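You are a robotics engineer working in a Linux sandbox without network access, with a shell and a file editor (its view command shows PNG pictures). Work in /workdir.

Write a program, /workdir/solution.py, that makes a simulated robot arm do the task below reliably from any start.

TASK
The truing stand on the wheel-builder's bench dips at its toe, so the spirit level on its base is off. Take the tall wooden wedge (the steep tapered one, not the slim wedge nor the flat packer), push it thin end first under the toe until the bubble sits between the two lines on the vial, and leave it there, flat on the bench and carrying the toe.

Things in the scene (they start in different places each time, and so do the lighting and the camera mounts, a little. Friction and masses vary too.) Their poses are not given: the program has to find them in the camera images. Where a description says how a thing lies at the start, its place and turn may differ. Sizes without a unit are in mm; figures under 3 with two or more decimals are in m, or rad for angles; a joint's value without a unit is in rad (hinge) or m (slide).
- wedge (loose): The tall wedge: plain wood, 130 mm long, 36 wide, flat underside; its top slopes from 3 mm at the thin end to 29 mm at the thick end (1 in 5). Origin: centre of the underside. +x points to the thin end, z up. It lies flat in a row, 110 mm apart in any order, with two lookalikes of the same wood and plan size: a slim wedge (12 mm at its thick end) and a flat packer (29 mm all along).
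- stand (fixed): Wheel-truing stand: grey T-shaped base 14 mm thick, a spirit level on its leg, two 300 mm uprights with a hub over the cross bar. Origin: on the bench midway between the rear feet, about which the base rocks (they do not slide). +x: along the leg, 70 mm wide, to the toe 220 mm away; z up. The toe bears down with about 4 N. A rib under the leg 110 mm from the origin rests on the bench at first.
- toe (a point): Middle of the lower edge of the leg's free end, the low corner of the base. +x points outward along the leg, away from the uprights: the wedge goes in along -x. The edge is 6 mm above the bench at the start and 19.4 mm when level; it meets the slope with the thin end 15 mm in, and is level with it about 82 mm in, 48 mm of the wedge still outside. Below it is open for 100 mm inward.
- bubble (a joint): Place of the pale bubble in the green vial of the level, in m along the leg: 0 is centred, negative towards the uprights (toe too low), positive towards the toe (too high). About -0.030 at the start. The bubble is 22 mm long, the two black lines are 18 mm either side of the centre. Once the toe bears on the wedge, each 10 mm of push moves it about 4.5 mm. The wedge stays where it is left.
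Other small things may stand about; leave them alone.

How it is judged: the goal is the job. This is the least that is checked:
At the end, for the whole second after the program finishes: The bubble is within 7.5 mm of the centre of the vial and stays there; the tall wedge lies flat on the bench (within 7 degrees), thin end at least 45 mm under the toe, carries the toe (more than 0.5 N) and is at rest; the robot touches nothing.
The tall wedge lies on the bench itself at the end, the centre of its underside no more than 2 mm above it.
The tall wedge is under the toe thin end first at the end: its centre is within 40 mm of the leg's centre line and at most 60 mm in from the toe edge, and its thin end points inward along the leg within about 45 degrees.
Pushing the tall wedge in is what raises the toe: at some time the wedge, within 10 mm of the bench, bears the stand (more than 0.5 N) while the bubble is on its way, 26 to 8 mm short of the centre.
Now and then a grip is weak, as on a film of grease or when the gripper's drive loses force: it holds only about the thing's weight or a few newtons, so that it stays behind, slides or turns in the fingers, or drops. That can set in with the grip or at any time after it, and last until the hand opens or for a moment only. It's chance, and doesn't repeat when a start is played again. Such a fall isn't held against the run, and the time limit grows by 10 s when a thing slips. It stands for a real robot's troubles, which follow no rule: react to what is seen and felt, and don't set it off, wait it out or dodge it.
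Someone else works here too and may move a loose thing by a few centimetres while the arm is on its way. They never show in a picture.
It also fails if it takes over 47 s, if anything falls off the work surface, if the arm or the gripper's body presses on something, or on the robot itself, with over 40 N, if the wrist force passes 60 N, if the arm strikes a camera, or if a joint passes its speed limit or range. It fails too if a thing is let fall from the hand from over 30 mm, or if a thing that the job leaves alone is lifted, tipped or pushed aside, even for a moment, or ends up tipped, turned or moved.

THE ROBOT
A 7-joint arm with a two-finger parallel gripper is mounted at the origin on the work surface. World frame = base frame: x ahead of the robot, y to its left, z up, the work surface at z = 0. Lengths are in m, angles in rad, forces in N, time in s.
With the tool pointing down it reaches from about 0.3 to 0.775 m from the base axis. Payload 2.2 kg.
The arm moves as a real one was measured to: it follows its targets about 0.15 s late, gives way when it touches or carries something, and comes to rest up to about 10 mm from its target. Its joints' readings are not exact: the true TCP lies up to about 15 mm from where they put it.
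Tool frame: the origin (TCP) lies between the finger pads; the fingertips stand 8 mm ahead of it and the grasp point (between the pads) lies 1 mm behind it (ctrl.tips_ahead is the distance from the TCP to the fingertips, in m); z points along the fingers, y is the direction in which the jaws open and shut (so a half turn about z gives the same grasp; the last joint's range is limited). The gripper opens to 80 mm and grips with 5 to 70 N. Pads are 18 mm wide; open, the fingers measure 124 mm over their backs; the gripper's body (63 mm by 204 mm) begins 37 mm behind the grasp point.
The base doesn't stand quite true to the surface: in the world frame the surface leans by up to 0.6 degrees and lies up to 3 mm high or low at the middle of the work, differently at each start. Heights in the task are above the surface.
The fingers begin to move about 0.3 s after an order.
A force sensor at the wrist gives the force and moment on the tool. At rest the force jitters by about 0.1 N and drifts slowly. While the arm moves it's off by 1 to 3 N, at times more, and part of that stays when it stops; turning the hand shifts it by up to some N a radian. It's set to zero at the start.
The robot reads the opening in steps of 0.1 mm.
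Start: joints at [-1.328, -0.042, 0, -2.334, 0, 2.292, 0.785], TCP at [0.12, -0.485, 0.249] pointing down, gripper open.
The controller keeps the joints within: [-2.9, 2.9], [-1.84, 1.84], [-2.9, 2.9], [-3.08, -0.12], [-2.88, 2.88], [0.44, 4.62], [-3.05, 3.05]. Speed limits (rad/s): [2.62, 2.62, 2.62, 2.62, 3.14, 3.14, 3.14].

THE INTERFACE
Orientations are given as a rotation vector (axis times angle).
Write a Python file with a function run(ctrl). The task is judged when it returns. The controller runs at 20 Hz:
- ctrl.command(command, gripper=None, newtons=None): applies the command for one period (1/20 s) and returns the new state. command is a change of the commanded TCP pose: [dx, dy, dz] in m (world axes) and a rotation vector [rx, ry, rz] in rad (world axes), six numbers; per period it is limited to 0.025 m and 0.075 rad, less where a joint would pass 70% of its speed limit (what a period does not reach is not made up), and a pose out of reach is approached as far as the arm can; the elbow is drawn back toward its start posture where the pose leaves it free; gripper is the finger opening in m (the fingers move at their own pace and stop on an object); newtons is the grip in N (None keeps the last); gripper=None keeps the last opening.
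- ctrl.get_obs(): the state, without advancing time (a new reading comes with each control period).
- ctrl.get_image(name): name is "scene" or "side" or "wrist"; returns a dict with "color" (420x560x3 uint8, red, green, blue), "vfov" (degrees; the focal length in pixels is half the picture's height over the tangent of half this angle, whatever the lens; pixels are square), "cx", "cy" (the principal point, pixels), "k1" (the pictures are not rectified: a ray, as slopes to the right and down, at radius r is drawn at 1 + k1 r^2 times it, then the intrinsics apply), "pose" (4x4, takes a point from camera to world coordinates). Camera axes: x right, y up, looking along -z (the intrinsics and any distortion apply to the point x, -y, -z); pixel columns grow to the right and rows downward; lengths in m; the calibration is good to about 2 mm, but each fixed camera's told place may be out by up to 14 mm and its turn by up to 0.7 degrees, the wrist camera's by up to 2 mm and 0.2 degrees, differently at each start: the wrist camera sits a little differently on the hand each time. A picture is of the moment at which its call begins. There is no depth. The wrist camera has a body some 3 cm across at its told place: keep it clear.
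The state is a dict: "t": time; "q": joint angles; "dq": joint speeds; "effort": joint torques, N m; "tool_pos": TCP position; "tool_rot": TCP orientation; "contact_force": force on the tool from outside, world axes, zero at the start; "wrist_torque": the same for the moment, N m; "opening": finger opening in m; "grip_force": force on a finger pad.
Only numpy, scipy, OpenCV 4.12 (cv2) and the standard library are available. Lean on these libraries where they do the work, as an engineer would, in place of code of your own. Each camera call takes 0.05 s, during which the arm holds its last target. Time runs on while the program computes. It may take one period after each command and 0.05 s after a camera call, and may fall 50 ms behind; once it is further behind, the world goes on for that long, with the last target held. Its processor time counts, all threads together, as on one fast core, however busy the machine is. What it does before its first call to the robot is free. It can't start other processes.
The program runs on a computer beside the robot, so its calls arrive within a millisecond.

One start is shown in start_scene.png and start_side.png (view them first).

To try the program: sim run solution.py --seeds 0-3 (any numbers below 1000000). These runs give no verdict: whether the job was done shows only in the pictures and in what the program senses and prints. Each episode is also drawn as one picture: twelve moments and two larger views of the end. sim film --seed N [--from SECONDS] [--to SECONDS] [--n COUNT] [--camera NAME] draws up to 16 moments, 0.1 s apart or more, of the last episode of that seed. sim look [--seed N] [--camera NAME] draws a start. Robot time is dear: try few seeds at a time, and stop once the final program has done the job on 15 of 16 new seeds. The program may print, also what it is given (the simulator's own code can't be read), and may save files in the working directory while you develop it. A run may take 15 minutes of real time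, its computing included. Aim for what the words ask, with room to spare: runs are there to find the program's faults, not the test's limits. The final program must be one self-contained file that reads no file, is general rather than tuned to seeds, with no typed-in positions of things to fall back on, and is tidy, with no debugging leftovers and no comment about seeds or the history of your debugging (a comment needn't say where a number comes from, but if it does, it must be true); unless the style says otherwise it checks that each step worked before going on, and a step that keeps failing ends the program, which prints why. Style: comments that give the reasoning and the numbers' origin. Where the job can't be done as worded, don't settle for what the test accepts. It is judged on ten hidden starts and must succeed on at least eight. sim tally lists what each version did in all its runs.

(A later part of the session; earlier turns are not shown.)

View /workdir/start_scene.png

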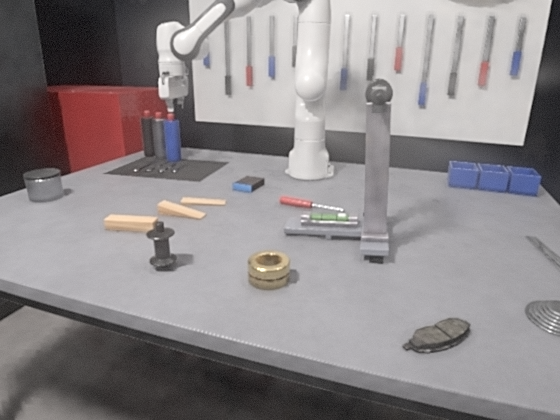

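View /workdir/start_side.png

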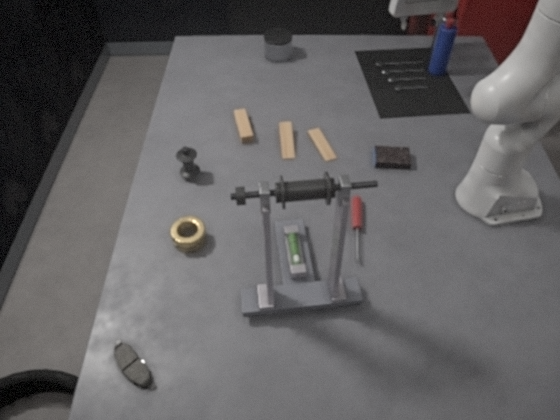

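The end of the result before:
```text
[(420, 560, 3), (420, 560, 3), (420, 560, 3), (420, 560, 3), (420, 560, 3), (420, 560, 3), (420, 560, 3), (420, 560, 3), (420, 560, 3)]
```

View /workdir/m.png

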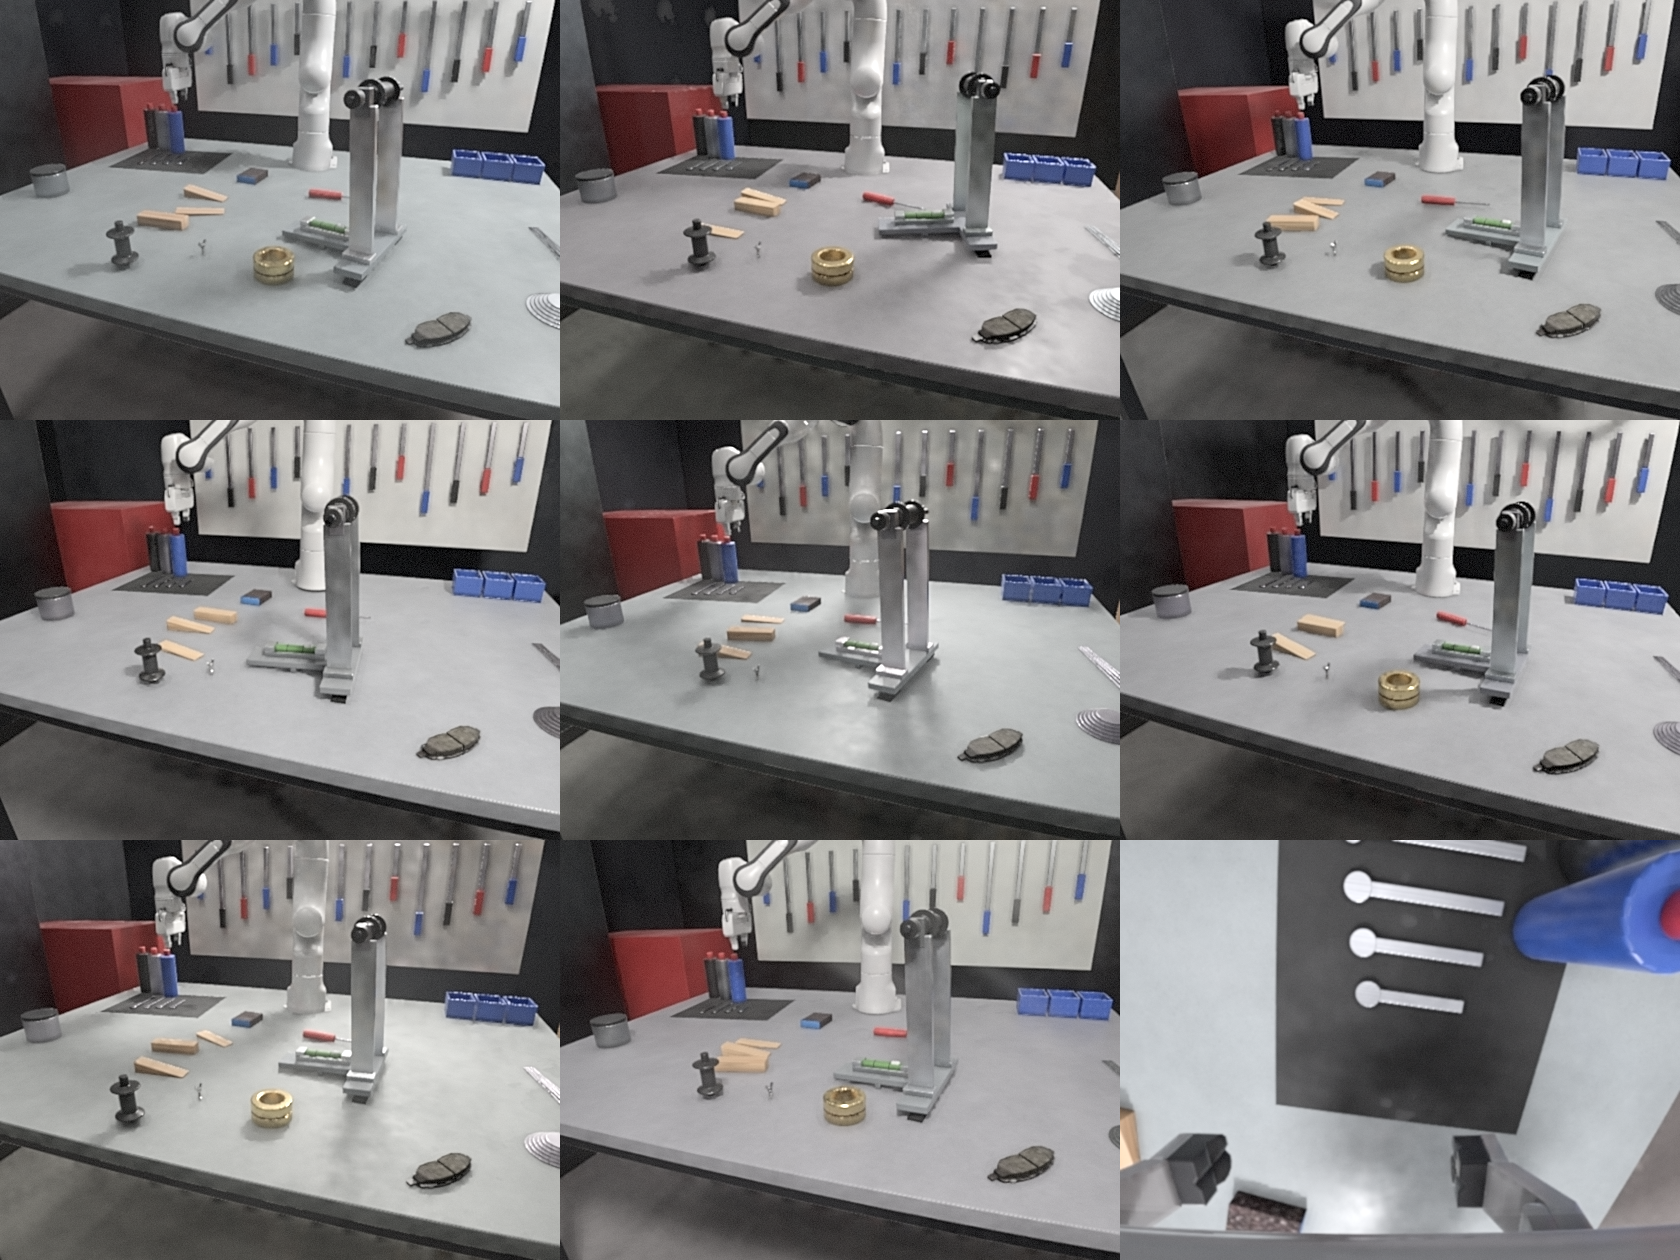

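```bash
cd /workdir; mkdir -p d; cat > e0.py <<'E'
import numpy as np, pickle, time
def run(ctrl):
    np.set_printoptions(precision=4,suppress=True)
    o=ctrl.get_obs(); print(o, ctrl.tips_ahead, [a for a in dir(ctrl) if a[0]!='_'])
    D={}
    for n in ('scene','side','wrist'):
        im=ctrl.get_image(n); D[n]=im
        print(n,{k:v for k,v in im.items() if k!='color'})
    pickle.dump((o,D),open('d/e0.pkl','wb'))
E
sim run e0.py --seeds 0; ls d; for s in 0 1 2 3 4 5; do sim look --seed $s --camera side; done;  python3 -c "
import cv2,numpy as np
im=[cv2.imread(f'pics/look_{i}.png') for i in range(10,16)]
cv2.imwrite('m.png',np.vstack([np.hstack(im[i*3:i*3+3]) for i in range(2)]))
"
```

View /workdir/m.png

```text
seed 0: ran (1.45 s)
  peaks (forces smoothed over 0.04 s; joint_speed as a share of its limit): {'wrist_N': 0.07, 'joint_speed': 0.0}
  printed:
    {'t': 0.0, 'q': array([-1.3281, -0.0424,  0.0002, -2.3364, -0.    ,  2.2923,  0.7854]), 'dq': array([-0.0013, -0.0002, -0.0014,  0.0003,  0.0004,  0.0013,  0.    ]), 'effort': array([ -0.0516, -26.9125,  -0.0763,  21.1424,   0.4674,   2.3913,
             0.049 ]), 'tool_pos': array([ 0.12  , -0.4845,  0.2486]), 'tool_rot': array([-2.4733,  1.9354,  0.002 ]), 'contact_force': array([0., 0., 0.]), 'wrist_torque': array([-0.0027, -0.0017, -0.004 ]), 'grip_force': 0.0, 'opening': 0.08054599999999999} 0.008 ['MotionError', 'command', 'get_image', 'get_obs', 'tips_ahead']
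    scene {'vfov': 56.078865334914454, 'cx': 288.7152917990971, 'cy': 208.95665202286656, 'k1': -0.06186208053479684, 'pose': array([[-0.3141, -0.3627,  0.8774,  1.3993],
           [ 0.9492, -0.1385,  0.2825,  0.3669],
           [ 0.0191,  0.9216,  0.3878,  0.4453],
           [ 0.    ,  0.    ,  0.    ,  1.    ]])}
    side {'vfov': 48.34357613373711, 'cx': 281.21934054069044, 'cy': 206.86638966074148, 'k1': -0.07331527025244965, 'pose': array([[-0.9976,  0.0634, -0.0277,  0.5157],
           [-0.0663, -0.7626,  0.6434,  0.8108],
           [ 0.0196,  0.6437,  0.765 ,  0.9273],
           [ 0.    ,  0.    ,  0.    ,  1.    ]])}
    wrist {'vfov': 68.98719351725282, 'cx': 284.6792702843534, 'cy': 209.162546662654, 'k1': -0.05273304538920954, 'pose': array([[-0.9705,  0.2286,  0.0764,  0.1121],
           [-0.2411, -0.921 , -0.3061, -0.5563],
           [ 0.0004, -0.3155,  0.9489,  0.3326],
           [ 0.    ,  0.    ,  0.    ,  1.    ]])}
1 run
e0.pkl
picture: /workdir/pics/look_10.png
picture: /workdir/pics/look_11.png
picture: /workdir/pics/look_12.png
picture: /workdir/pics/look_13.png
picture: /workdir/pics/look_14.png
picture: /workdir/pics/look_15.png
```

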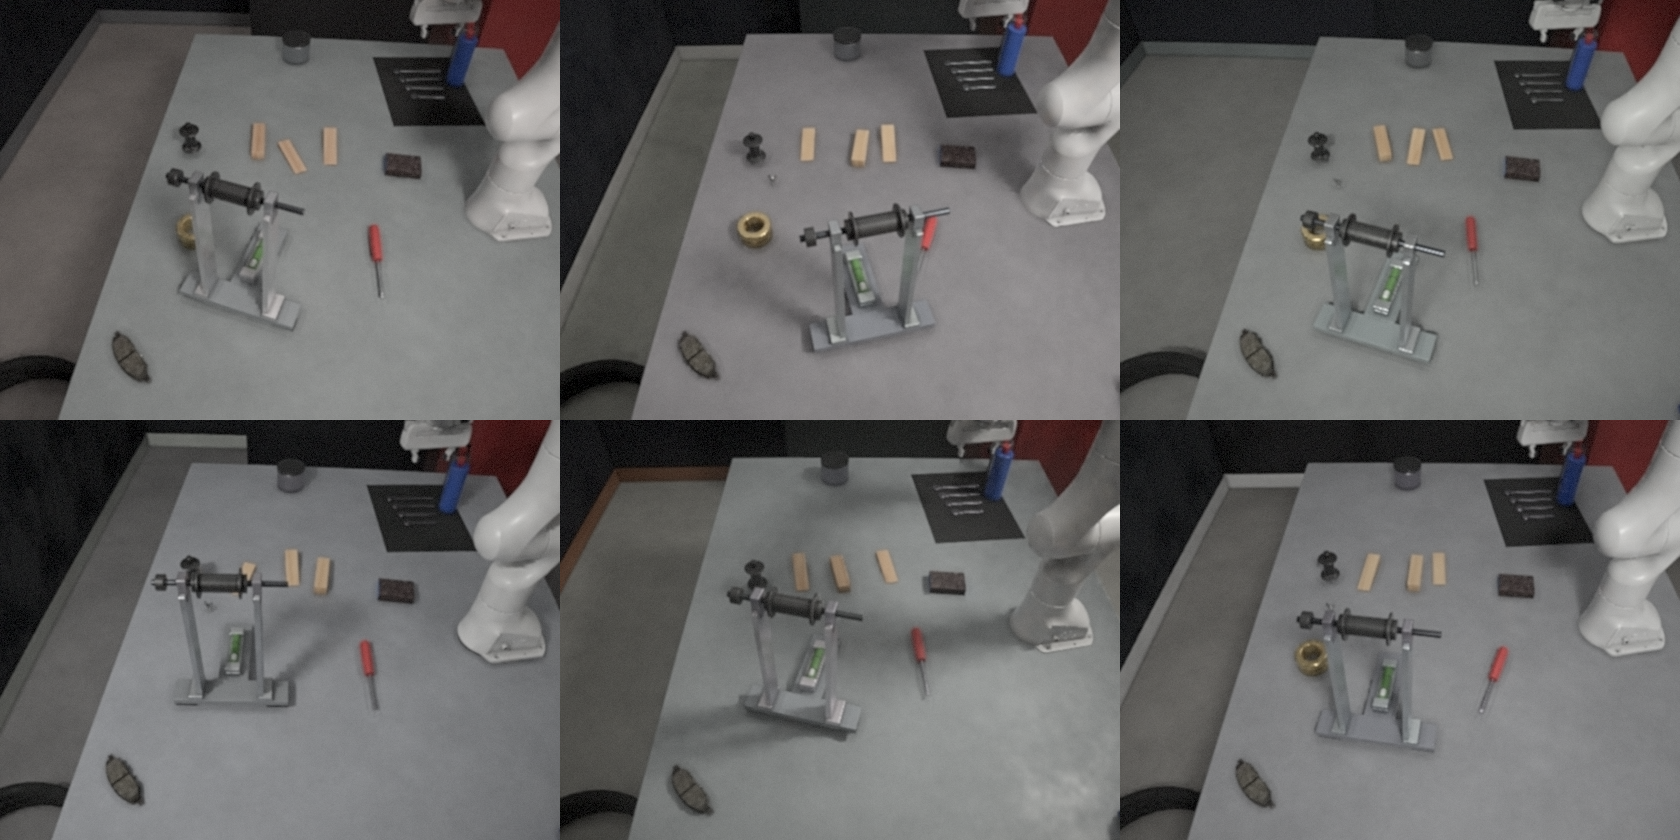

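```bash
cd /workdir; cat > geo.py <<'E'
import numpy as np, cv2, pickle
from scipy.spatial.transform import Rotation as Rot
np.set_printoptions(precision=4,suppress=True,linewidth=160)
def foc(im): return 210/np.tan(np.radians(im['vfov'])/2)
def proj(im,P):
    T=im['pose']; c=(np.asarray(P)-T[:3,3])@T[:3,:3]
    s=np.stack([c[...,0],-c[...,1]],-1)/-c[...,2:3]
    s=s*(1+im['k1']*(s**2).sum(-1,keepdims=True))
    return s*foc(im)+[im['cx'],im['cy']]
def ray(im,uv):
    d=(np.asarray(uv,float)-[im['cx'],im['cy']])/foc(im); s=d
    for _ in range(8): s=d/(1+im['k1']*(s**2).sum(-1,keepdims=True))
    return np.stack([s[...,0],-s[...,1],-np.ones_like(s[...,0])],-1)@im['pose'][:3,:3].T
def hit(im,uv,z):
    r=ray(im,uv); o=im['pose'][:3,3]; return o+r*((z-o[2])/r[...,2:3])
E
python3 -c "
from geo import *
o,D=pickle.load(open('d/e0.pkl','rb'))
s=D['side'];c=D['scene']
print(hit(s,[[258,140],[291,156],[330,146],[190,145],[402,165],[376,245]],.01))
print(hit(s,[[258,258]],.04),hit(c,[[330,228]],.04),hit(c,[[288,236]],.012),hit(c,[[202,254],[273,275]],.0))
print(hit(s,[[182,288],[297,320]],.03))
"
```

```text
[[ 0.6333 -0.2092  0.01  ]
 [ 0.5338 -0.1504  0.01  ]
 [ 0.4235 -0.202   0.01  ]
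 [ 0.8263 -0.1713  0.01  ]
 [ 0.221  -0.1421  0.01  ]
 [ 0.3125  0.1405  0.01  ]]
[[0.5903 0.2202 0.04  ]] [[0.5585 0.2008 0.04  ]] [[0.5809 0.103  0.012 ]] [[ 0.7136 -0.0592  0.    ]
 [ 0.7403  0.1233  0.    ]]
[[0.7492 0.3056 0.03  ]
 [0.4948 0.362  0.03  ]]
```

```bash
cd /workdir; cat > e1.py <<E
$(cat geo.py)
import os
def down(yaw): return Rot.from_euler('z',yaw)*Rot.from_euler('x',np.pi)
def run(ctrl):
    o=ctrl.get_obs(); S={'p':o['tool_pos'].copy(),'R':Rot.from_rotvec(o['tool_rot'])}
    log=[];ims=[]
    def step(p,R,g=None):
        o=ctrl.command(np.r_[p-S['p'],(R*S['R'].inv()).as_rotvec()],g); S['p']=p;S['R']=R
        log.append((p,R.as_rotvec(),o)); return o
    def move(p,R,T,hold=8):
        p0,R0=S['p'],S['R']; w=(R*R0.inv()).as_rotvec(); n=int(T*20)
        for i in range(1,n+1):
            s=.5-.5*np.cos(np.pi*i/n); step(p0+s*(np.array(p)-p0),Rot.from_rotvec(w*s)*R0)
        for i in range(hold): o=step(S['p'],S['R'])
        print(round(o['t'],2),o['tool_pos']-S['p'],(Rot.from_rotvec(o['tool_rot'])*R.inv()).as_rotvec(),o['contact_force'],o['q'])
    def snap(n='wrist'):
        o=ctrl.get_obs(); im=ctrl.get_image(n); im['obs']=o; im['name']=n; ims.append(im); return im
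    snap('scene'); im=snap('side')
    h=cv2.cvtColor(im['color'],cv2.COLOR_RGB2HSV); m=(h[...,0]>35)&(h[...,0]<70)&(h[...,1]>90)&(h[...,2]>60)
    v=hit(im,np.median(np.argwhere(m),0)[::-1],.04); print(v)
    move([.45,-.28,.28],down(1.2),3.2); snap()
    move([.53,-.2,.25],down(1.57),1); snap()
    move([.53,-.24,.13],down(1.57),1); snap()
    move([v[0],v[1]-.2,.25],down(1.57),1.5); snap()
    move([v[0],v[1]-.1,.2],down(1.57),1); snap()
    move([v[0],v[1]-.08,.11],down(1.57),1); snap()
    move([v[0],v[1]-.16,.11],down(1.57),1); snap()
    move([v[0],v[1]-.24,.1],down(1.57),1); snap()
    move([v[0],v[1]-.24,.035],down(1.57),1); snap()
    f0=log[-1][2]['contact_force']
    for i in range(60):
        o=step(S['p']-[0,0,.001],S['R']); print('  ',S['p'][2].round(4),o['tool_pos'][2].round(4),o['contact_force']-f0)
        if o['contact_force'][2]-f0[2]>8: break
    for i in range(6):
        o=step(S['p'],S['R']); print('  ',S['p'][2].round(4),o['tool_pos'][2].round(4),o['contact_force']-f0)
    snap()
    move(S['p']+[0,0,.03],S['R'],.6)
    pickle.dump((log,ims),open('d/e1_%d.pkl'%len([f for f in os.listdir('d') if f.startswith('e1')]),'wb'))
E
sim run e1.py --seeds 0; cat > mont.py <<'E'
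import sys,pickle,cv2,numpy as np
def mont(L,f='m.png',w=3):
    L=list(L)
    while len(L)%w: L.append(np.zeros_like(L[0]))
    cv2.imwrite(f,np.vstack([np.hstack(L[i:i+w]) for i in range(0,len(L),w)])[...,::-1])
if __name__=='__main__':
    log,ims=pickle.load(open(sys.argv[1],'rb'))
    mont([i['color'] for i in ims if i['name']=='wrist'])
E
python3 mont.py d/e1_0.pkl
```

View /workdir/m.png

```text
seed 0: ran (19.95 s)
  peaks (forces smoothed over 0.04 s; joint_speed as a share of its limit): {'wrist_N': 11.21, 'joint_speed': 0.27}
  printed:
    [0.5937 0.2095 0.04  ]
    3.7 [-0.0006  0.0005 -0.0006] [-0.0105 -0.0193 -0.0171] [-1.0874 -1.3237 -0.1297] [-0.7423 -0.0127  0.1852 -2.2184  0.0043  2.2278 -0.9571]
    5.15 [-0.004   0.0026  0.0004] [ 0.0167  0.0039 -0.0209] [-1.0814 -1.7396 -0.3231] [-0.5538  0.134   0.1955 -2.1072 -0.0147  2.2292 -1.1144]
    6.6 [-0.0029  0.0032  0.0006] [ 0.0187  0.0061 -0.0191] [-0.7171 -1.5041  0.0033] [-0.5189  0.3778  0.0946 -2.1084 -0.0326  2.4712 -1.1705]
    8.55 [ 0.0016 -0.0008 -0.0026] [ 0.01   -0.0178  0.0096] [-0.5682 -1.7416 -0.0624] [-0.145   0.2183  0.1645 -2.0064 -0.0326  2.2394 -0.7589]
    10.0 [-0.0055 -0.0015  0.0011] [0.0152 0.0153 0.0051] [-0.508  -1.6989  0.0612] [ 0.0421  0.3048  0.1422 -2.0055 -0.0333  2.2947 -0.5894]
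    11.45 [-0.0047 -0.001   0.0006] [0.0149 0.0182 0.0066] [-0.7493 -1.5804 -0.2275] [ 0.1282  0.4762  0.0851 -2.0088 -0.0333  2.4684 -0.5608]
    12.9 [ 0.0023 -0.0013 -0.0041] [-0.0114  0.0185 -0.0094] [-0.4024 -1.5131  0.1043] [ 0.0591  0.4741  0.0235 -2.0241 -0.0333  2.4783 -0.6686]
    14.35 [-0.0012 -0.0019  0.0005] [-0.0119  0.0191 -0.0086] [-0.6137 -1.6193  0.1291] [-0.0453  0.4741 -0.0072 -2.0426 -0.0157  2.4981 -0.815 ]
    15.8 [-0.0051 -0.0014  0.0024] [-0.0112  0.0149 -0.0071] [-0.4511 -1.4111 -0.0035] [-0.0453  0.6029 -0.0072 -2.0358 -0.0158  2.6243 -0.815 ]
       0.034 0.0374 [ 0.0589 -0.0773 -0.0447]
       0.033 0.0374 [0.0778 0.0857 0.0991]
       0.032 0.0374 [ 0.1273 -0.0225  0.276 ]
       0.031 0.0371 [ 0.0377 -0.2879  0.2186]
       0.03 0.0366 [ 0.3696 -0.0171  0.3054]
       0.029 0.0358 [ 0.2063 -0.0585 -0.0756]
       0.028 0.0348 [-0.0487 -0.4123 -0.2455]
       0.027 0.0337 [ 0.1536 -0.4774  0.1423]
       0.026 0.0325 [-0.0017 -0.5169 -0.0597]
       0.025 0.0313 [-0.1291 -0.4052  0.1192]
       0.024 0.0302 [-0.8015 -0.5166  0.2946]
       0.023 0.0292 [-0.6414 -0.3702  0.0718]
       0.022 0.0282 [0.0177 0.005  0.1272]
       0.021 0.0273 [-0.3014  0.0948  0.0233]
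       0.02 0.0263 [-0.224  -0.302   0.1747]
       0.019 0.0254 [-0.1502 -0.0944  0.2456]
       0.018 0.0244 [-0.3956  0.2055 -0.0019]
       0.017 0.0234 [-0.3275  0.1098  0.2169]
       0.016 0.0225 [0.1397 0.0799 0.1753]
       0.015 0.0215 [ 0.0904 -0.213   0.3314]
       0.014 0.0205 [ 0.5258 -0.0268  0.21  ]
       0.013 0.0195 [ 0.0389 -0.5428  0.0041]
       0.012 0.0185 [-2.061  -0.2136  4.5785]
       0.011 0.0184 [-3.9788 -0.1943  6.6328]
       0.01 0.0184 [-4.0349  0.2515  7.2004]
       0.009 0.0184 [-4.4715 -0.0462  6.8598]
       0.008 0.0184 [-4.2433 -0.115   7.0015]
       0.007 0.0183 [-4.86    0.153   7.8353]
       0.006 0.0183 [-4.9249 -0.0098  8.5386]
       0.006 0.0183 [-4.9694  0.1012  9.2413]
       0.006 0.0183 [-5.3427  0.0567  9.9156]
       0.006 0.0183 [-5.1328  0.1538  9.8749]
       0.006 0.0183 [-5.2367  0.0552  9.8555]
       0.006 0.0183 [-5.0183  0.1483  9.756 ]
       0.006 0.0183 [-5.1185 -0.0286  9.7181]
    18.65 [ 0.004  -0.0017 -0.0037] [-0.0121 -0.0102 -0.0068] [-0.6384 -1.3765 -0.257 ] [-0.0453  0.6273 -0.0073 -2.0162 -0.0158  2.6542 -0.815 ]
seed 0 drawn, picture: /workdir/pics/film_2_0.png
1 run
```

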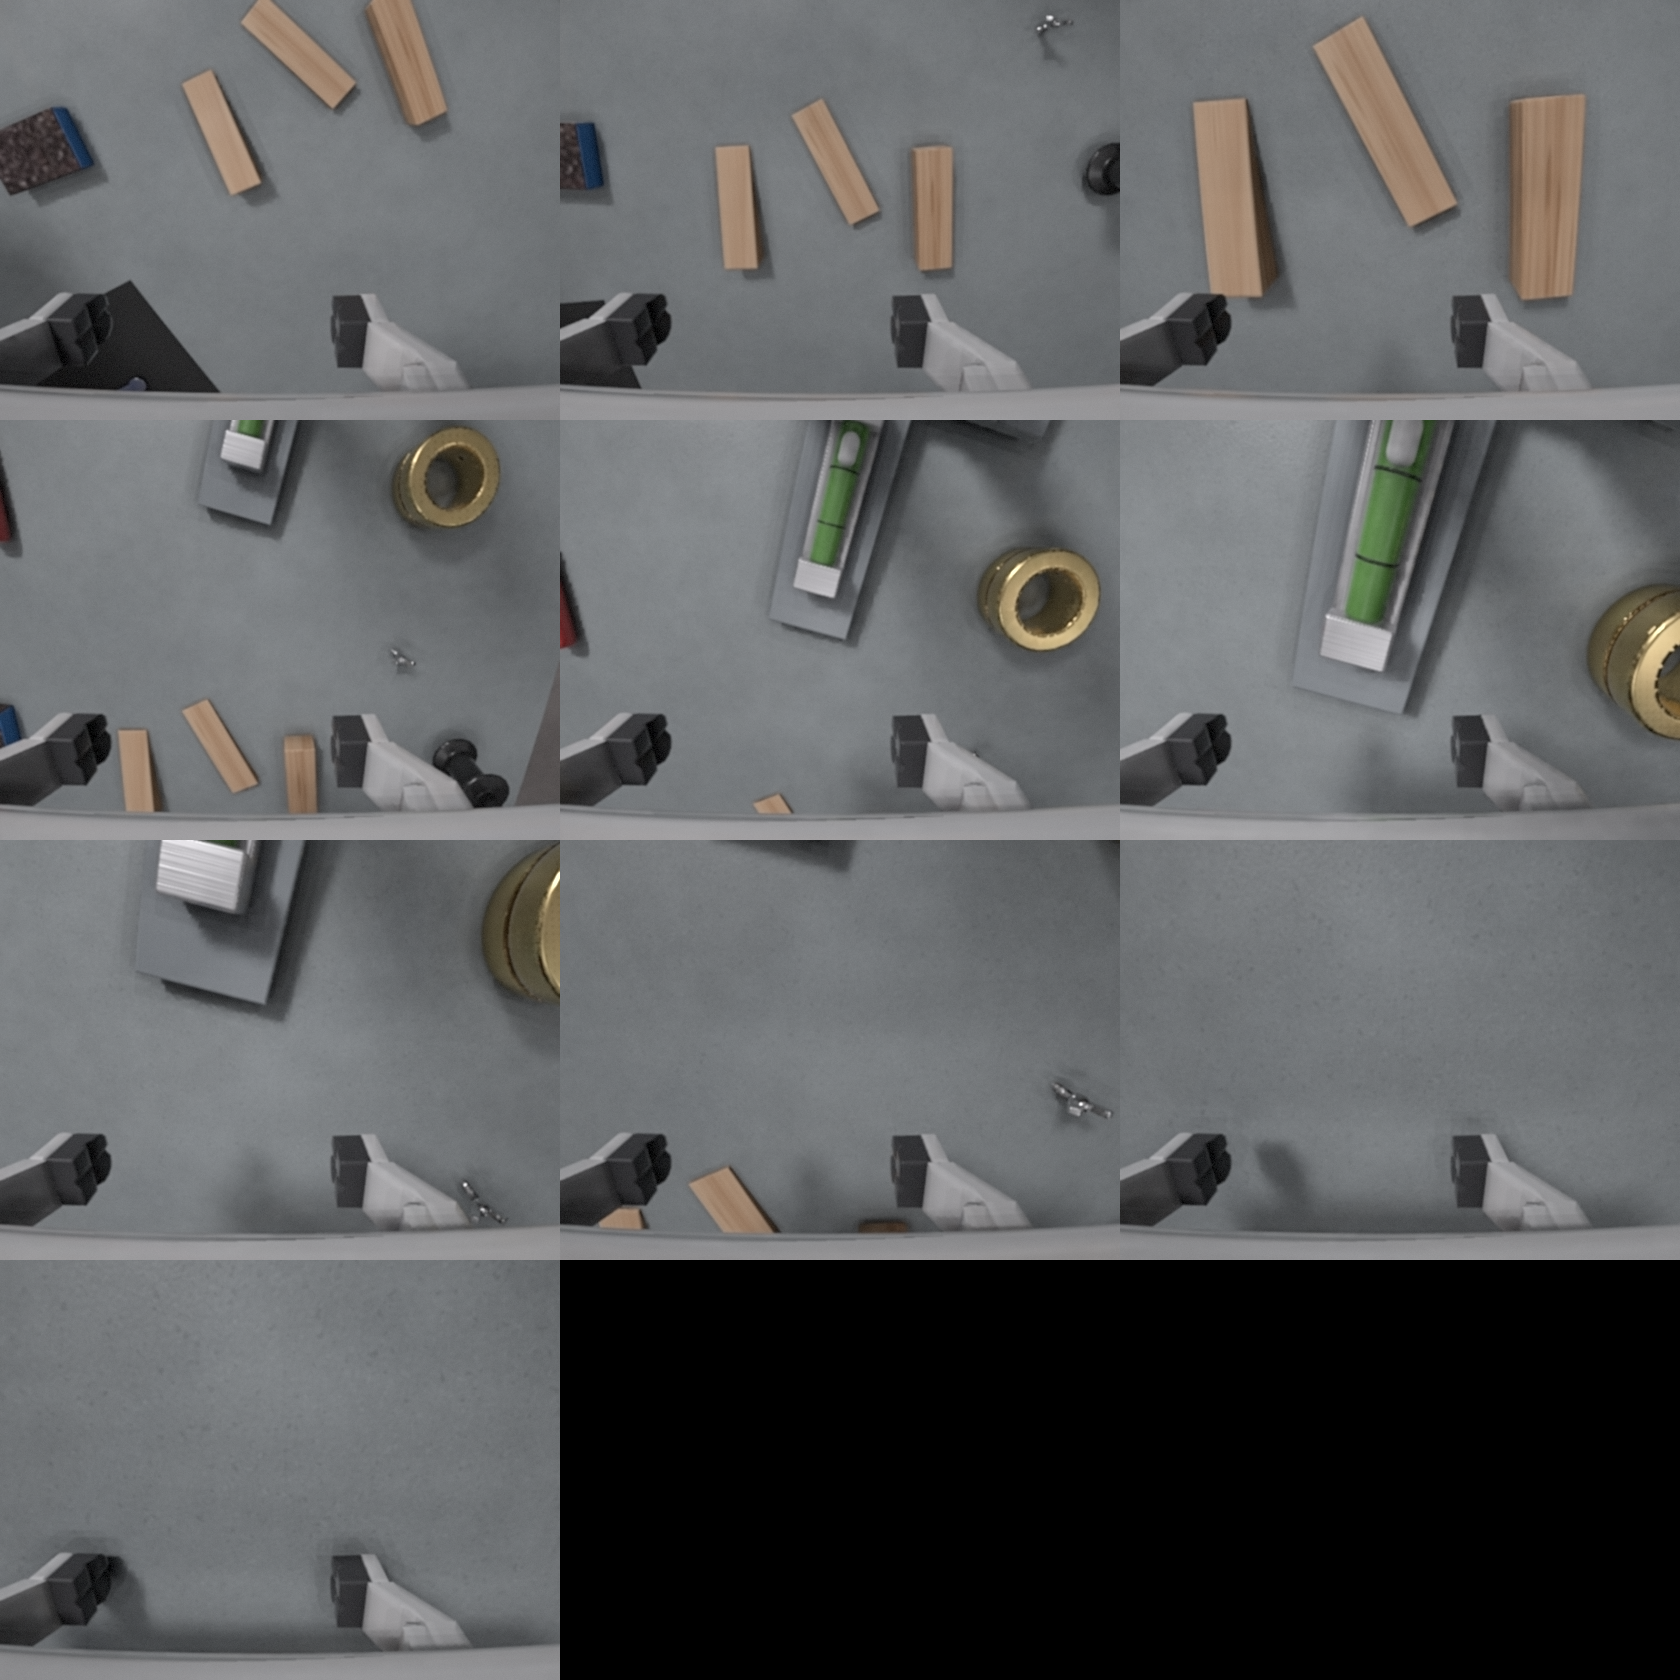

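```bash
cd /workdir; cat > t1.py <<'E'
from geo import *
from scipy.optimize import least_squares
import time
log,ims=pickle.load(open('d/e1_0.pkl','rb'))
for im in ims[2:6]:
    o=im['obs']; R=Rot.from_rotvec(o['tool_rot']).as_matrix()
    print(R.T@(im['pose'][:3,3]-o['tool_pos']), Rot.from_matrix(R.T@im['pose'][:3,:3]).as_euler('xyz'))
from mont import mont
L=[]
for k in (4,7,1):
    c=ims[k]['color'].astype(np.float32)
    w=(c[...,0]-c[...,2])/(c.sum(-1)+30)
    g=(c[...,1]-.5*(c[...,0]+c[...,2]))/(c.sum(-1)+30)
    L+=[ims[k]['color'],np.dstack([np.clip(w*900+60,0,255)]*3).astype(np.uint8),np.dstack([np.clip(g*900+60,0,255)]*3).astype(np.uint8)]
mont(L)
im=ims[4]['color']
print(im[200,85:100]);print(im[260,140:160]);
print(ims[7]['color'][75,555-0:556],ims[7]['color'][[200,230,260,290],[500,520,540,550]])
cv2.imwrite('z.png',np.hstack([cv2.resize(ims[k]['color'][:320,150:400,::-1],None,fx=3,fy=3,interpolation=cv2.INTER_CUBIC) for k in (6,7)]))
E
python3 t1.py
```

View /workdir/m.png

View /workdir/z.png

```text
[ 0.0676  0.0249 -0.0841] [2.8222 0.0004 1.5702]
[ 0.0676  0.0249 -0.0841] [2.8222 0.0004 1.5702]
[ 0.0676  0.0249 -0.0841] [2.8222 0.0004 1.5702]
[ 0.0676  0.0249 -0.0841] [2.8222 0.0004 1.5702]
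[[169 144 122]
 [168 142 120]
 [171 145 122]
 [171 144 122]
 [170 144 122]
 [170 144 122]
 [167 141 119]
 [171 144 122]
 [170 143 121]
 [168 141 119]
 [167 141 118]
 [167 140 118]
 [169 142 120]
 [169 142 120]
 [167 140 117]]
[[82 66 51]
 [75 60 46]
 [73 58 44]
 [70 55 42]
 [67 52 39]
 [64 48 36]
 [67 52 39]
 [69 53 41]
 [70 55 43]
 [68 54 42]
 [64 50 38]
 [68 54 43]
 [66 54 43]
 [65 54 45]
 [60 51 44]
 [59 53 48]
 [56 53 49]
 [57 55 54]
 [58 58 58]
 [62 63 63]]
[[85 88 91]] [[102  94  65]
 [106  93  65]
 [ 87  77  55]
 [119  98  63]]
```

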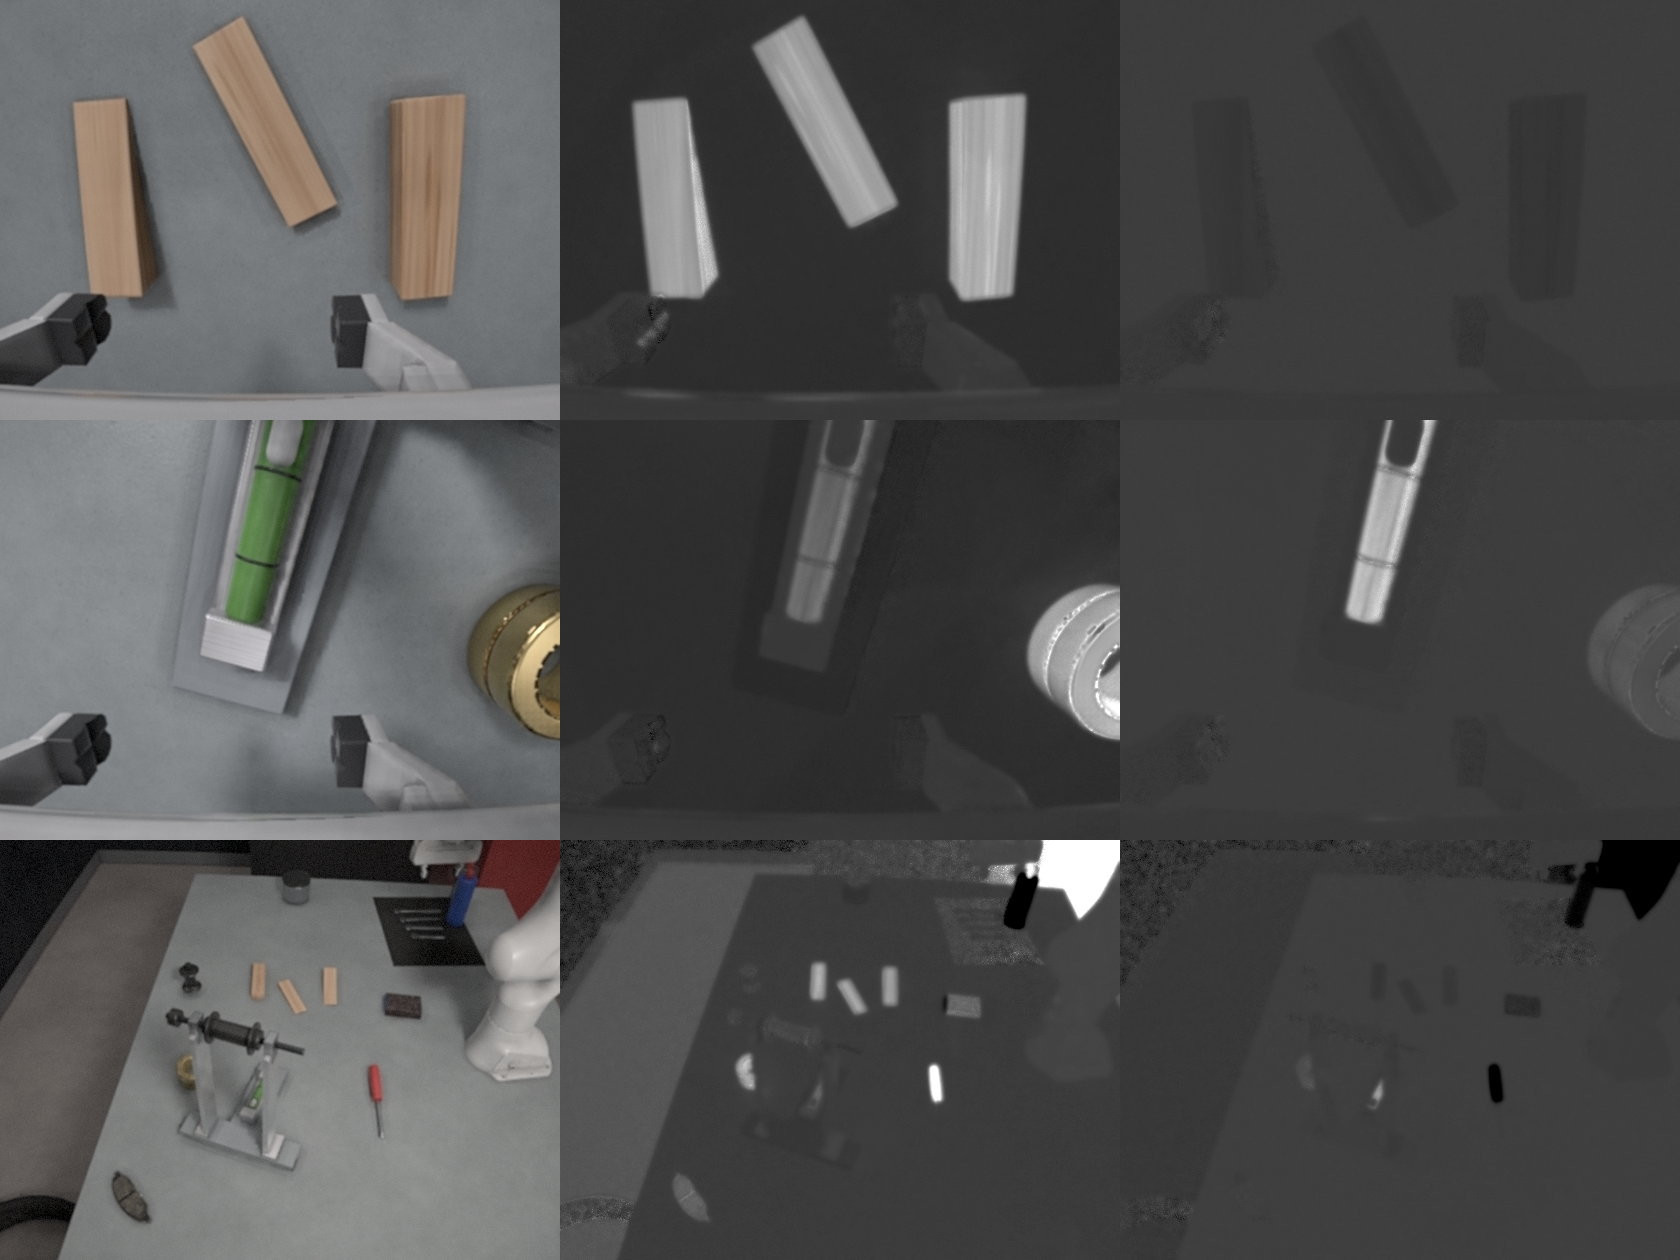

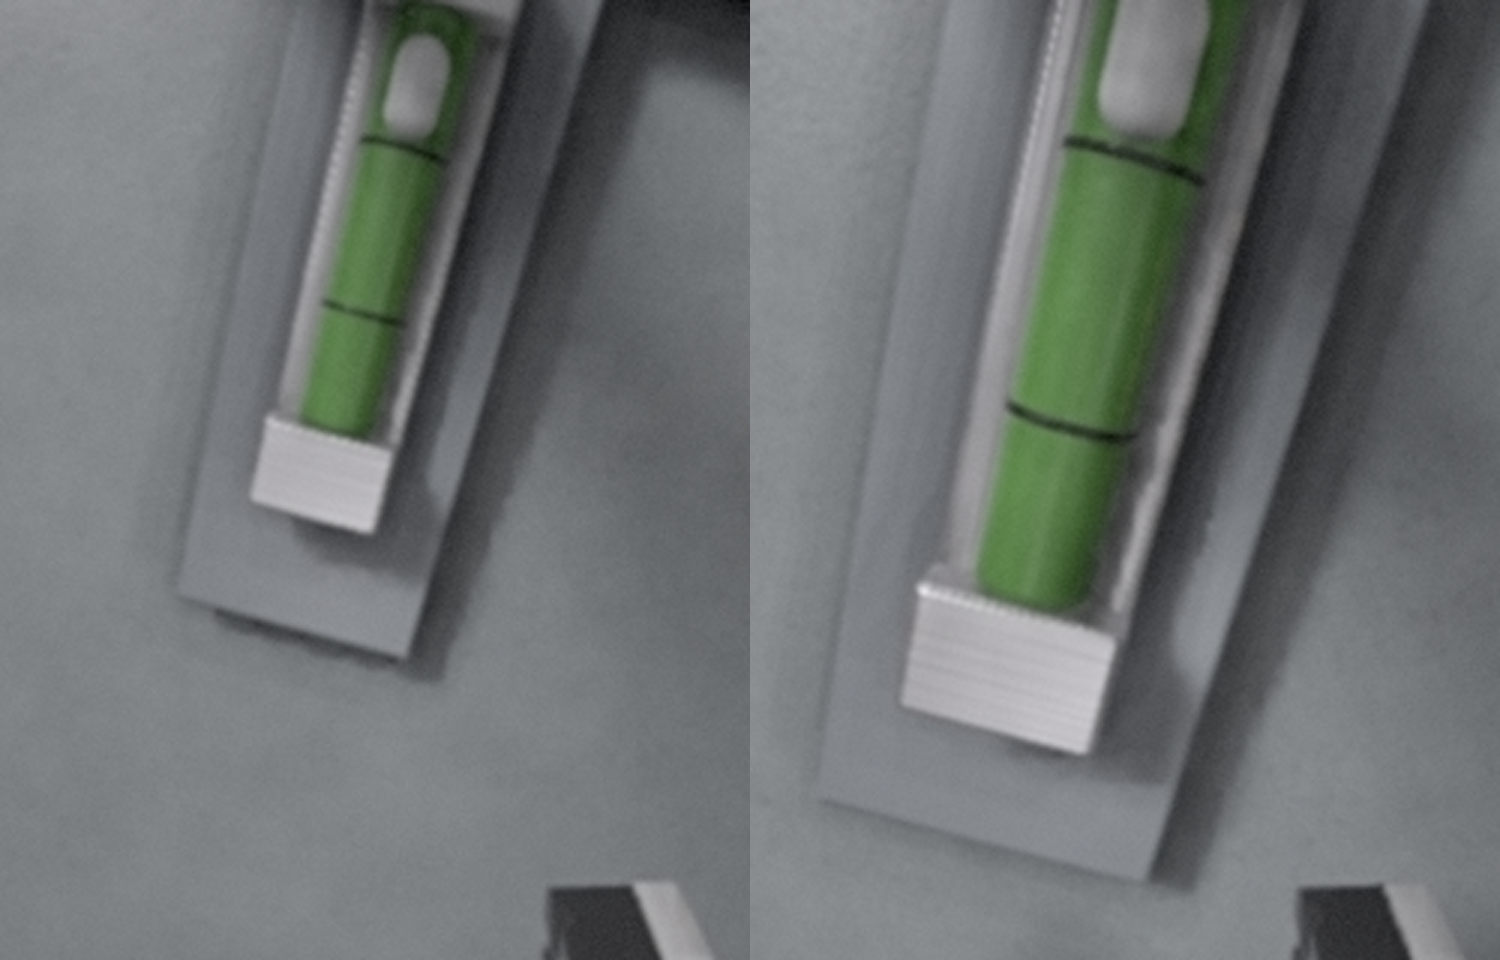

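```bash
cd /workdir; cat > t2.py <<'E'
from geo import *
from scipy.optimize import least_squares
import time
log,ims=pickle.load(open('d/e1_0.pkl','rb'))
def tri(obs):
    A=np.zeros((3,3));b=np.zeros(3)
    for im,uv in obs:
        r=ray(im,uv);r/=np.linalg.norm(r);M=np.eye(3)-np.outer(r,r);A+=M;b+=M@im['pose'][:3,3]
    p=np.linalg.solve(A,b); return p,[np.linalg.norm(proj(im,p)-uv).round(1) for im,uv in obs]
a=lambda x,y:(ims[6],np.array([(x-1)/3+150,(y-1)/3]))
b=lambda x,y:(ims[7],np.array([(x-751)/3+150,(y-1)/3]))
P={}
for n,o in dict(c1=[a(178,595),b(820,798),(ims[8],[136,130]),(ims[5],[198,84])],c2=[a(407,660),b(1145,880),(ims[8],[266,164]),(ims[5],[271,104])],l1=[a(363,313),b(1073,428)],l2=[a(402,148),b(1133,160)],e=[a(337,432),b(1035,608)],
  k1=[a(251,498),b(902,703),(ims[8],[157,52]),(ims[5],[221,39])],k2=[a(373,533),b(1087,753),(ims[8],[238,72]),(ims[5],[258,50])]).items():
    P[n],e=tri(o);print(n,P[n],e)
toe=(P['c1']+P['c2'])/2; print(np.linalg.norm(P['c1']-P['c2']),np.linalg.norm(P['l1']-P['l2']))
for n in P: print(n,P[n]-toe,np.linalg.norm((P[n]-toe)[:2]))
for uv in [(435,5),(416,87),(337,432),(363,313),(402,148)]: print(np.linalg.norm((hit(*a(*uv),P['l1'][2])-toe)[:2]))

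L,W=.13,.036
def verts(p,h):
    x,y,yaw,z=p
    v=np.array([[sx*L/2,sy*W/2,t*(h[0] if sx<0 else h[1])] for sx in(-1,1) for sy in(-1,1) for t in(0,1)])
    c,s=np.cos(yaw),np.sin(yaw)
    return v@np.array([[c,s,0],[-s,c,0],[0,0,1]])+[x,y,z]
def flat(im,P):
    T=im['pose']; c=(np.asarray(P)-T[:3,3])@T[:3,:3]
    return c[:,:2]/-c[:,2:3]*foc(im)
def sd(V,pts):
    H=V[cv2.convexHull(V.astype(np.float32),returnPoints=False)[:,0]]
    e=np.roll(H,-1,0)-H; n=np.c_[e[:,1],-e[:,0]]/np.linalg.norm(e,axis=1)[:,None]
    return (pts@n.T-(H*n).sum(1)).max(1)
for k in (2,3,4):
    im=ims[k]; c=im['color'].astype(np.float32)
    for mode in (0,1):
      w=(c[...,0]-c[...,2])/(c.sum(-1)+30); w-=np.median(w)
      m=(w>(.06 if mode else .045)).astype(np.uint8)
      cs,_=cv2.findContours(m,cv2.RETR_EXTERNAL,cv2.CHAIN_APPROX_NONE)
      for ct in cs:
        if cv2.contourArea(ct)<1500: continue
        uv=ct[:,0].astype(float); uv=uv[(uv[:,1]>1)][::3]
        pts=flat(im,im['pose'][:3,3]+ray(im,uv))
        g=hit(im,uv,.02)[:,:2]; (cx,cy),(a_,b_),an=cv2.minAreaRect(g.astype(np.float32)); yaw=np.radians(an+(90 if b_>a_ else 0))
        if np.sin(yaw)<0: yaw+=np.pi
        print(k,mode,round(cx,3),round(cy,3)); 
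        for h in [(.029,.003),(.003,.029),(.012,.003),(.003,.012),(.029,.029)]:
            t=time.time()
            r=least_squares(lambda p:sd(flat(im,verts(p[:4],h)),pts)-p[4],[cx,cy,yaw,.0,0],x_scale=[.001,.001,.01,.001,1],loss='soft_l1')
            print('   ',h,r.x,np.sqrt(np.mean(r.fun**2)).round(2),round(time.time()-t,3))
E
python3 t2.py
```

```text
c1 [0.5418 0.1027 0.0244] [np.float64(1.5), np.float64(0.4), np.float64(5.4), np.float64(2.2)]
c2 [0.6105 0.0838 0.0236] [np.float64(1.9), np.float64(0.6), np.float64(4.0), np.float64(0.9)]
l1 [0.5996 0.1815 0.0458] [np.float64(0.5), np.float64(0.8)]
l2 [0.6088 0.2227 0.0323] [np.float64(1.4), np.float64(2.2)]
e [0.5931 0.1525 0.0495] [np.float64(0.4), np.float64(0.6)]
k1 [0.57   0.1361 0.0528] [np.float64(1.7), np.float64(0.9), np.float64(7.2), np.float64(3.1)]
k2 [0.6014 0.1275 0.0521] [np.float64(1.6), np.float64(0.3), np.float64(6.0), np.float64(2.7)]
0.07125848286729947 0.04430569564323547
c1 [-0.0343  0.0095  0.0004] 0.035627462309442214
c2 [ 0.0343 -0.0095 -0.0004] 0.03562746230944211
l1 [0.0235 0.0883 0.0218] 0.09132418410969086
l2 [0.0327 0.1294 0.0083] 0.13350127234097076
e [0.0169 0.0592 0.0255] 0.0615913450139509
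k1 [-0.0061  0.0428  0.0288] 0.04327268909841308
k2 [0.0253 0.0342 0.0281] 0.04253844181492609
0.16201246469052127
0.14406221448267023
0.06115175897495799
0.09128219155594876
0.1303503384304318
2 0 0.216 -0.159
    (0.029, 0.003) [ 0.2204 -0.1564  3.0356 -0.0228 14.8266] 9.69 0.018
    (0.003, 0.029) [ 0.0976 -0.1245  3.0771 -0.1969 19.5168] 9.32 0.011
    (0.012, 0.003) [ 0.0662 -0.1195  3.0493 -0.2094 20.5252] 9.51 0.012
    (0.003, 0.012) [ 0.0465 -0.114   3.0604 -0.2421 20.9564] 9.38 0.013
    (0.029, 0.029) [ 0.1048 -0.127   3.0683 -0.1883 19.1457] 9.53 0.01
2 0 0.429 -0.229
    (0.029, 0.003) [ 0.4294 -0.2267  1.5903  0.0075  1.0647] 0.43 0.004
    (0.003, 0.029) [ 0.4297 -0.2318  1.5432  0.0089  1.0259] 1.5 0.004
    (0.012, 0.003) [ 0.4291 -0.2284  1.5743  0.0114  1.8515] 0.64 0.004
    (0.003, 0.012) [ 0.4292 -0.23    1.5584  0.0119  1.8443] 1.05 0.004
    (0.029, 0.029) [ 0.4296 -0.2293  1.5669  0.0001  0.0643] 0.84 0.002
2 0 0.641 -0.233
    (0.029, 0.003) [ 0.6468 -0.2299  1.6091 -0.0034  3.7226] 1.64 0.005
    (0.003, 0.029) [ 0.6414 -0.2339  1.6903  0.0113  2.9938] 1.58 0.004
    (0.012, 0.003) [ 0.6496 -0.2313  1.6351 -0.0044  5.7636] 0.85 0.004
    (0.003, 0.012) [ 0.6481 -0.2329  1.6638 -0.0003  5.5597] 0.69 0.004
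    (0.029, 0.029) [ 0.6379 -0.2313  1.6494  0.0107 -0.3626] 0.4 0.004
2 0 0.538 -0.185
    (0.029, 0.003) [ 0.5371 -0.1826  2.0201  0.0092 -0.2284] 0.52 0.003
    (0.003, 0.029) [ 0.5407 -0.1855  2.0571 -0.0012  0.4661] 0.97 0.003
    (0.012, 0.003) [ 0.5383 -0.1832  2.0329  0.0105  0.6964] 0.35 0.005
    (0.003, 0.012) [ 0.5396 -0.1843  2.0456  0.0071  0.9008] 0.59 0.005
    (0.029, 0.029) [ 0.5389 -0.1844  2.0404 -0.0042 -0.8269] 0.41 0.003
2 1 0.43 -0.229
    (0.029, 0.003) [ 0.429  -0.2267  1.588   0.0044  0.7199] 0.41 0.004
    (0.003, 0.029) [ 0.4294 -0.2317  1.542   0.0066  0.5945] 1.45 0.005
    (0.012, 0.003) [ 0.4288 -0.2283  1.5718  0.0092  1.421 ] 0.59 0.004
    (0.003, 0.012) [ 0.4289 -0.23    1.555   0.0099  1.3924] 0.99 0.004
    (0.029, 0.029) [ 0.4294 -0.2293  1.563  -0.002  -0.3738] 0.79 0.003
2 1 0.641 -0.233
    (0.029, 0.003) [ 0.6453 -0.2299  1.6116 -0.0005  2.5723] 1.61 0.004
    (0.003, 0.029) [ 0.6401 -0.2341  1.6909  0.0137  1.8629] 1.57 0.004
    (0.012, 0.003) [ 0.6481 -0.2314  1.6304 -0.0015  4.7133] 0.82 0.005
    (0.003, 0.012) [ 0.6469 -0.2331  1.6628  0.002   4.5471] 0.68 0.004
    (0.029, 0.029) [ 0.6372 -0.2315  1.6467  0.0119 -1.2928] 0.35 0.004
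2 1 0.538 -0.185
    (0.029, 0.003) [ 0.5372 -0.1825  2.0181  0.0083 -0.6976] 0.51 0.004
    (0.003, 0.029) [ 0.5408 -0.1855  2.0558 -0.002  -0.0254] 0.99 0.003
    (0.012, 0.003) [ 0.5384 -0.1832  2.031   0.0096  0.2202] 0.37 0.005
    (0.003, 0.012) [ 0.5397 -0.1842  2.0441  0.0062  0.4299] 0.6 0.003
    (0.029, 0.029) [ 0.539  -0.1844  2.0387 -0.005  -1.2992] 0.42 0.004
3 0 0.645 -0.235
    (0.029, 0.003) [ 0.6483 -0.234   1.616  -0.0019  2.6807] 0.98 0.004
    (0.003, 0.029) [ 0.6343 -0.2258  1.6974  0.0478 -0.6828] 1.27 0.005
    (0.012, 0.003) [ 0.6439 -0.2318  1.6395  0.0193  2.7701] 0.6 0.007
    (0.003, 0.012) [ 0.6389 -0.2287  1.6649  0.0372  1.561 ] 0.64 0.007
    (0.029, 0.029) [ 0.6415 -0.2294  1.6508  0.0137 -0.2855] 0.35 0.004
3 0 0.434 -0.23
    (0.029, 0.003) [ 0.4332 -0.2252  1.5881  0.0107  0.5985] 0.42 0.004
    (0.003, 0.029) [ 0.4482 -0.221   1.4446  0.0501 -1.6236] 3.12 0.005
    (0.012, 0.003) [ 0.4372 -0.2246  1.5507  0.0269  1.2856] 1.03 0.005
    (0.003, 0.012) [ 0.4427 -0.2229  1.5096  0.0414  0.473 ] 1.91 0.005
    (0.029, 0.029) [ 0.4429 -0.2203  1.5411  0.0282 -3.2649] 1.53 0.004
3 0 0.542 -0.182
    (0.029, 0.003) [ 0.5407 -0.1813  2.0384 -0.0039  1.0712] 0.44 0.003
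    (0.003, 0.029) [ 0.544  -0.1827  2.0099  0.0189 -0.2689] 0.88 0.004
    (0.012, 0.003) [ 0.5418 -0.1818  2.0286  0.0108  0.9035] 0.42 0.004
    (0.003, 0.012) [ 0.5429 -0.1824  2.0176  0.0183  0.4808] 0.59 0.005
    (0.029, 0.029) [ 0.5421 -0.1819  2.0242 -0.0043  0.1479] 0.48 0.003
3 1 0.645 -0.235
    (0.029, 0.003) [ 0.6487 -0.2344  1.6156 -0.0031  2.1411] 1.03 0.004
    (0.003, 0.029) [ 0.6348 -0.2263  1.691   0.0463 -1.1501] 1.22 0.005
    (0.012, 0.003) [ 0.6442 -0.2323  1.638   0.0181  2.2155] 0.67 0.006
    (0.003, 0.012) [ 0.6392 -0.2291  1.6614  0.0363  1.0221] 0.64 0.008
    (0.029, 0.029) [ 0.6418 -0.2299  1.6471  0.0125 -0.8244] 0.4 0.003
3 1 0.435 -0.23
    (0.029, 0.003) [ 0.4331 -0.2254  1.5874  0.0103  0.0726] 0.37 0.005
    (0.003, 0.029) [ 0.4478 -0.2214  1.4448  0.0486 -1.9498] 3.09 0.006
    (0.012, 0.003) [ 0.437  -0.225   1.552   0.026   0.8373] 1.02 0.006
    (0.003, 0.012) [ 0.4426 -0.2231  1.5035  0.041  -0.0492] 1.95 0.005
    (0.029, 0.029) [ 0.4426 -0.2206  1.5388  0.0273 -3.6915] 1.52 0.005
3 1 0.543 -0.183
    (0.029, 0.003) [ 0.5409 -0.1813  2.0371 -0.0034  0.4648] 0.43 0.004
    (0.003, 0.029) [ 0.5441 -0.1827  2.01    0.0191 -0.8694] 0.93 0.003
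    (0.012, 0.003) [ 0.542  -0.1819  2.0274  0.0112  0.3007] 0.43 0.006
    (0.003, 0.012) [ 0.5431 -0.1824  2.0187  0.0189 -0.1464] 0.63 0.006
    (0.029, 0.029) [ 0.5423 -0.182   2.024  -0.0039 -0.4519] 0.51 0.004
4 0 0.437 -0.23
    (0.029, 0.003) [ 0.4329 -0.2231  1.5902  0.008   0.5956] 0.48 0.007
    (0.003, 0.029) [ 0.4488 -0.2266  1.3218  0.0339 -2.1869] 8.2 0.007
    (0.012, 0.003) [ 0.4353 -0.2254  1.5209  0.0176  3.4615] 2.47 0.006
    (0.003, 0.012) [ 0.4416 -0.2262  1.4253  0.028   2.0557] 5.22 0.007
    (0.029, 0.029) [ 0.4468 -0.2209  1.4767  0.022  -8.7299] 4.25 0.008
4 0 0.646 -0.233
    (0.029, 0.003) [ 0.6514 -0.2287  1.5997 -0.0024  6.6011] 2.95 0.006
    (0.003, 0.029) [ 0.6341 -0.2275  1.7489  0.0359 -0.7995] 3.26 0.006
    (0.012, 0.003) [ 0.6473 -0.2298  1.6305  0.012   7.6932] 1.68 0.005
    (0.003, 0.012) [ 0.6411 -0.2291  1.6773  0.026   5.1152] 1.18 0.004
    (0.029, 0.029) [ 0.6403 -0.2255  1.6538  0.0128 -1.7331] 0.45 0.007
4 0 0.543 -0.18
    (0.029, 0.003) [ 0.5405 -0.1766  2.042  -0.0011  1.2163] 0.59 0.005
    (0.003, 0.029) [ 0.5444 -0.1842  2.0193  0.0007  0.7893] 1.47 0.005
    (0.012, 0.003) [ 0.5417 -0.1791  2.0342  0.0078  1.1634] 0.39 0.005
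    (0.003, 0.012) [ 0.543  -0.1817  2.0255  0.0082  1.0695] 0.87 0.006
    (0.029, 0.029) [ 0.5424 -0.1804  2.0294 -0.0135  1.1368] 0.59 0.006
4 1 0.437 -0.23
    (0.029, 0.003) [ 0.433  -0.2231  1.5907  0.0081 -0.0787] 0.46 0.007
    (0.003, 0.029) [ 0.4494 -0.2265  1.3208  0.0346 -2.8801] 8.21 0.012
    (0.012, 0.003) [ 0.4354 -0.2255  1.5241  0.0175  2.9338] 2.42 0.005
    (0.003, 0.012) [ 0.4423 -0.226   1.4255  0.029   1.1832] 5.2 0.006
    (0.029, 0.029) [ 0.4469 -0.221   1.481   0.0221 -9.3937] 4.15 0.009
4 1 0.646 -0.232
    (0.029, 0.003) [ 0.6514 -0.2288  1.6003 -0.0025  6.1089] 2.87 0.006
    (0.003, 0.029) [ 0.634  -0.2275  1.7484  0.0359 -1.3539] 3.32 0.006
    (0.012, 0.003) [ 0.6473 -0.2299  1.63    0.012   7.2059] 1.62 0.005
    (0.003, 0.012) [ 0.641  -0.2292  1.676   0.026   4.5755] 1.21 0.005
    (0.029, 0.029) [ 0.6402 -0.2256  1.6521  0.0129 -2.2802] 0.42 0.006
4 1 0.543 -0.18
    (0.029, 0.003) [ 0.5405 -0.1768  2.0416 -0.0013  0.6556] 0.56 0.004
    (0.003, 0.029) [ 0.5444 -0.1843  2.0222  0.0006  0.2678] 1.52 0.005
    (0.012, 0.003) [ 0.5418 -0.1792  2.0336  0.0077  0.5791] 0.4 0.005
    (0.003, 0.012) [ 0.5431 -0.1819  2.0258  0.0085  0.4084] 0.9 0.005
    (0.029, 0.029) [ 0.5424 -0.1805  2.0291 -0.0134  0.5076] 0.61 0.006
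```

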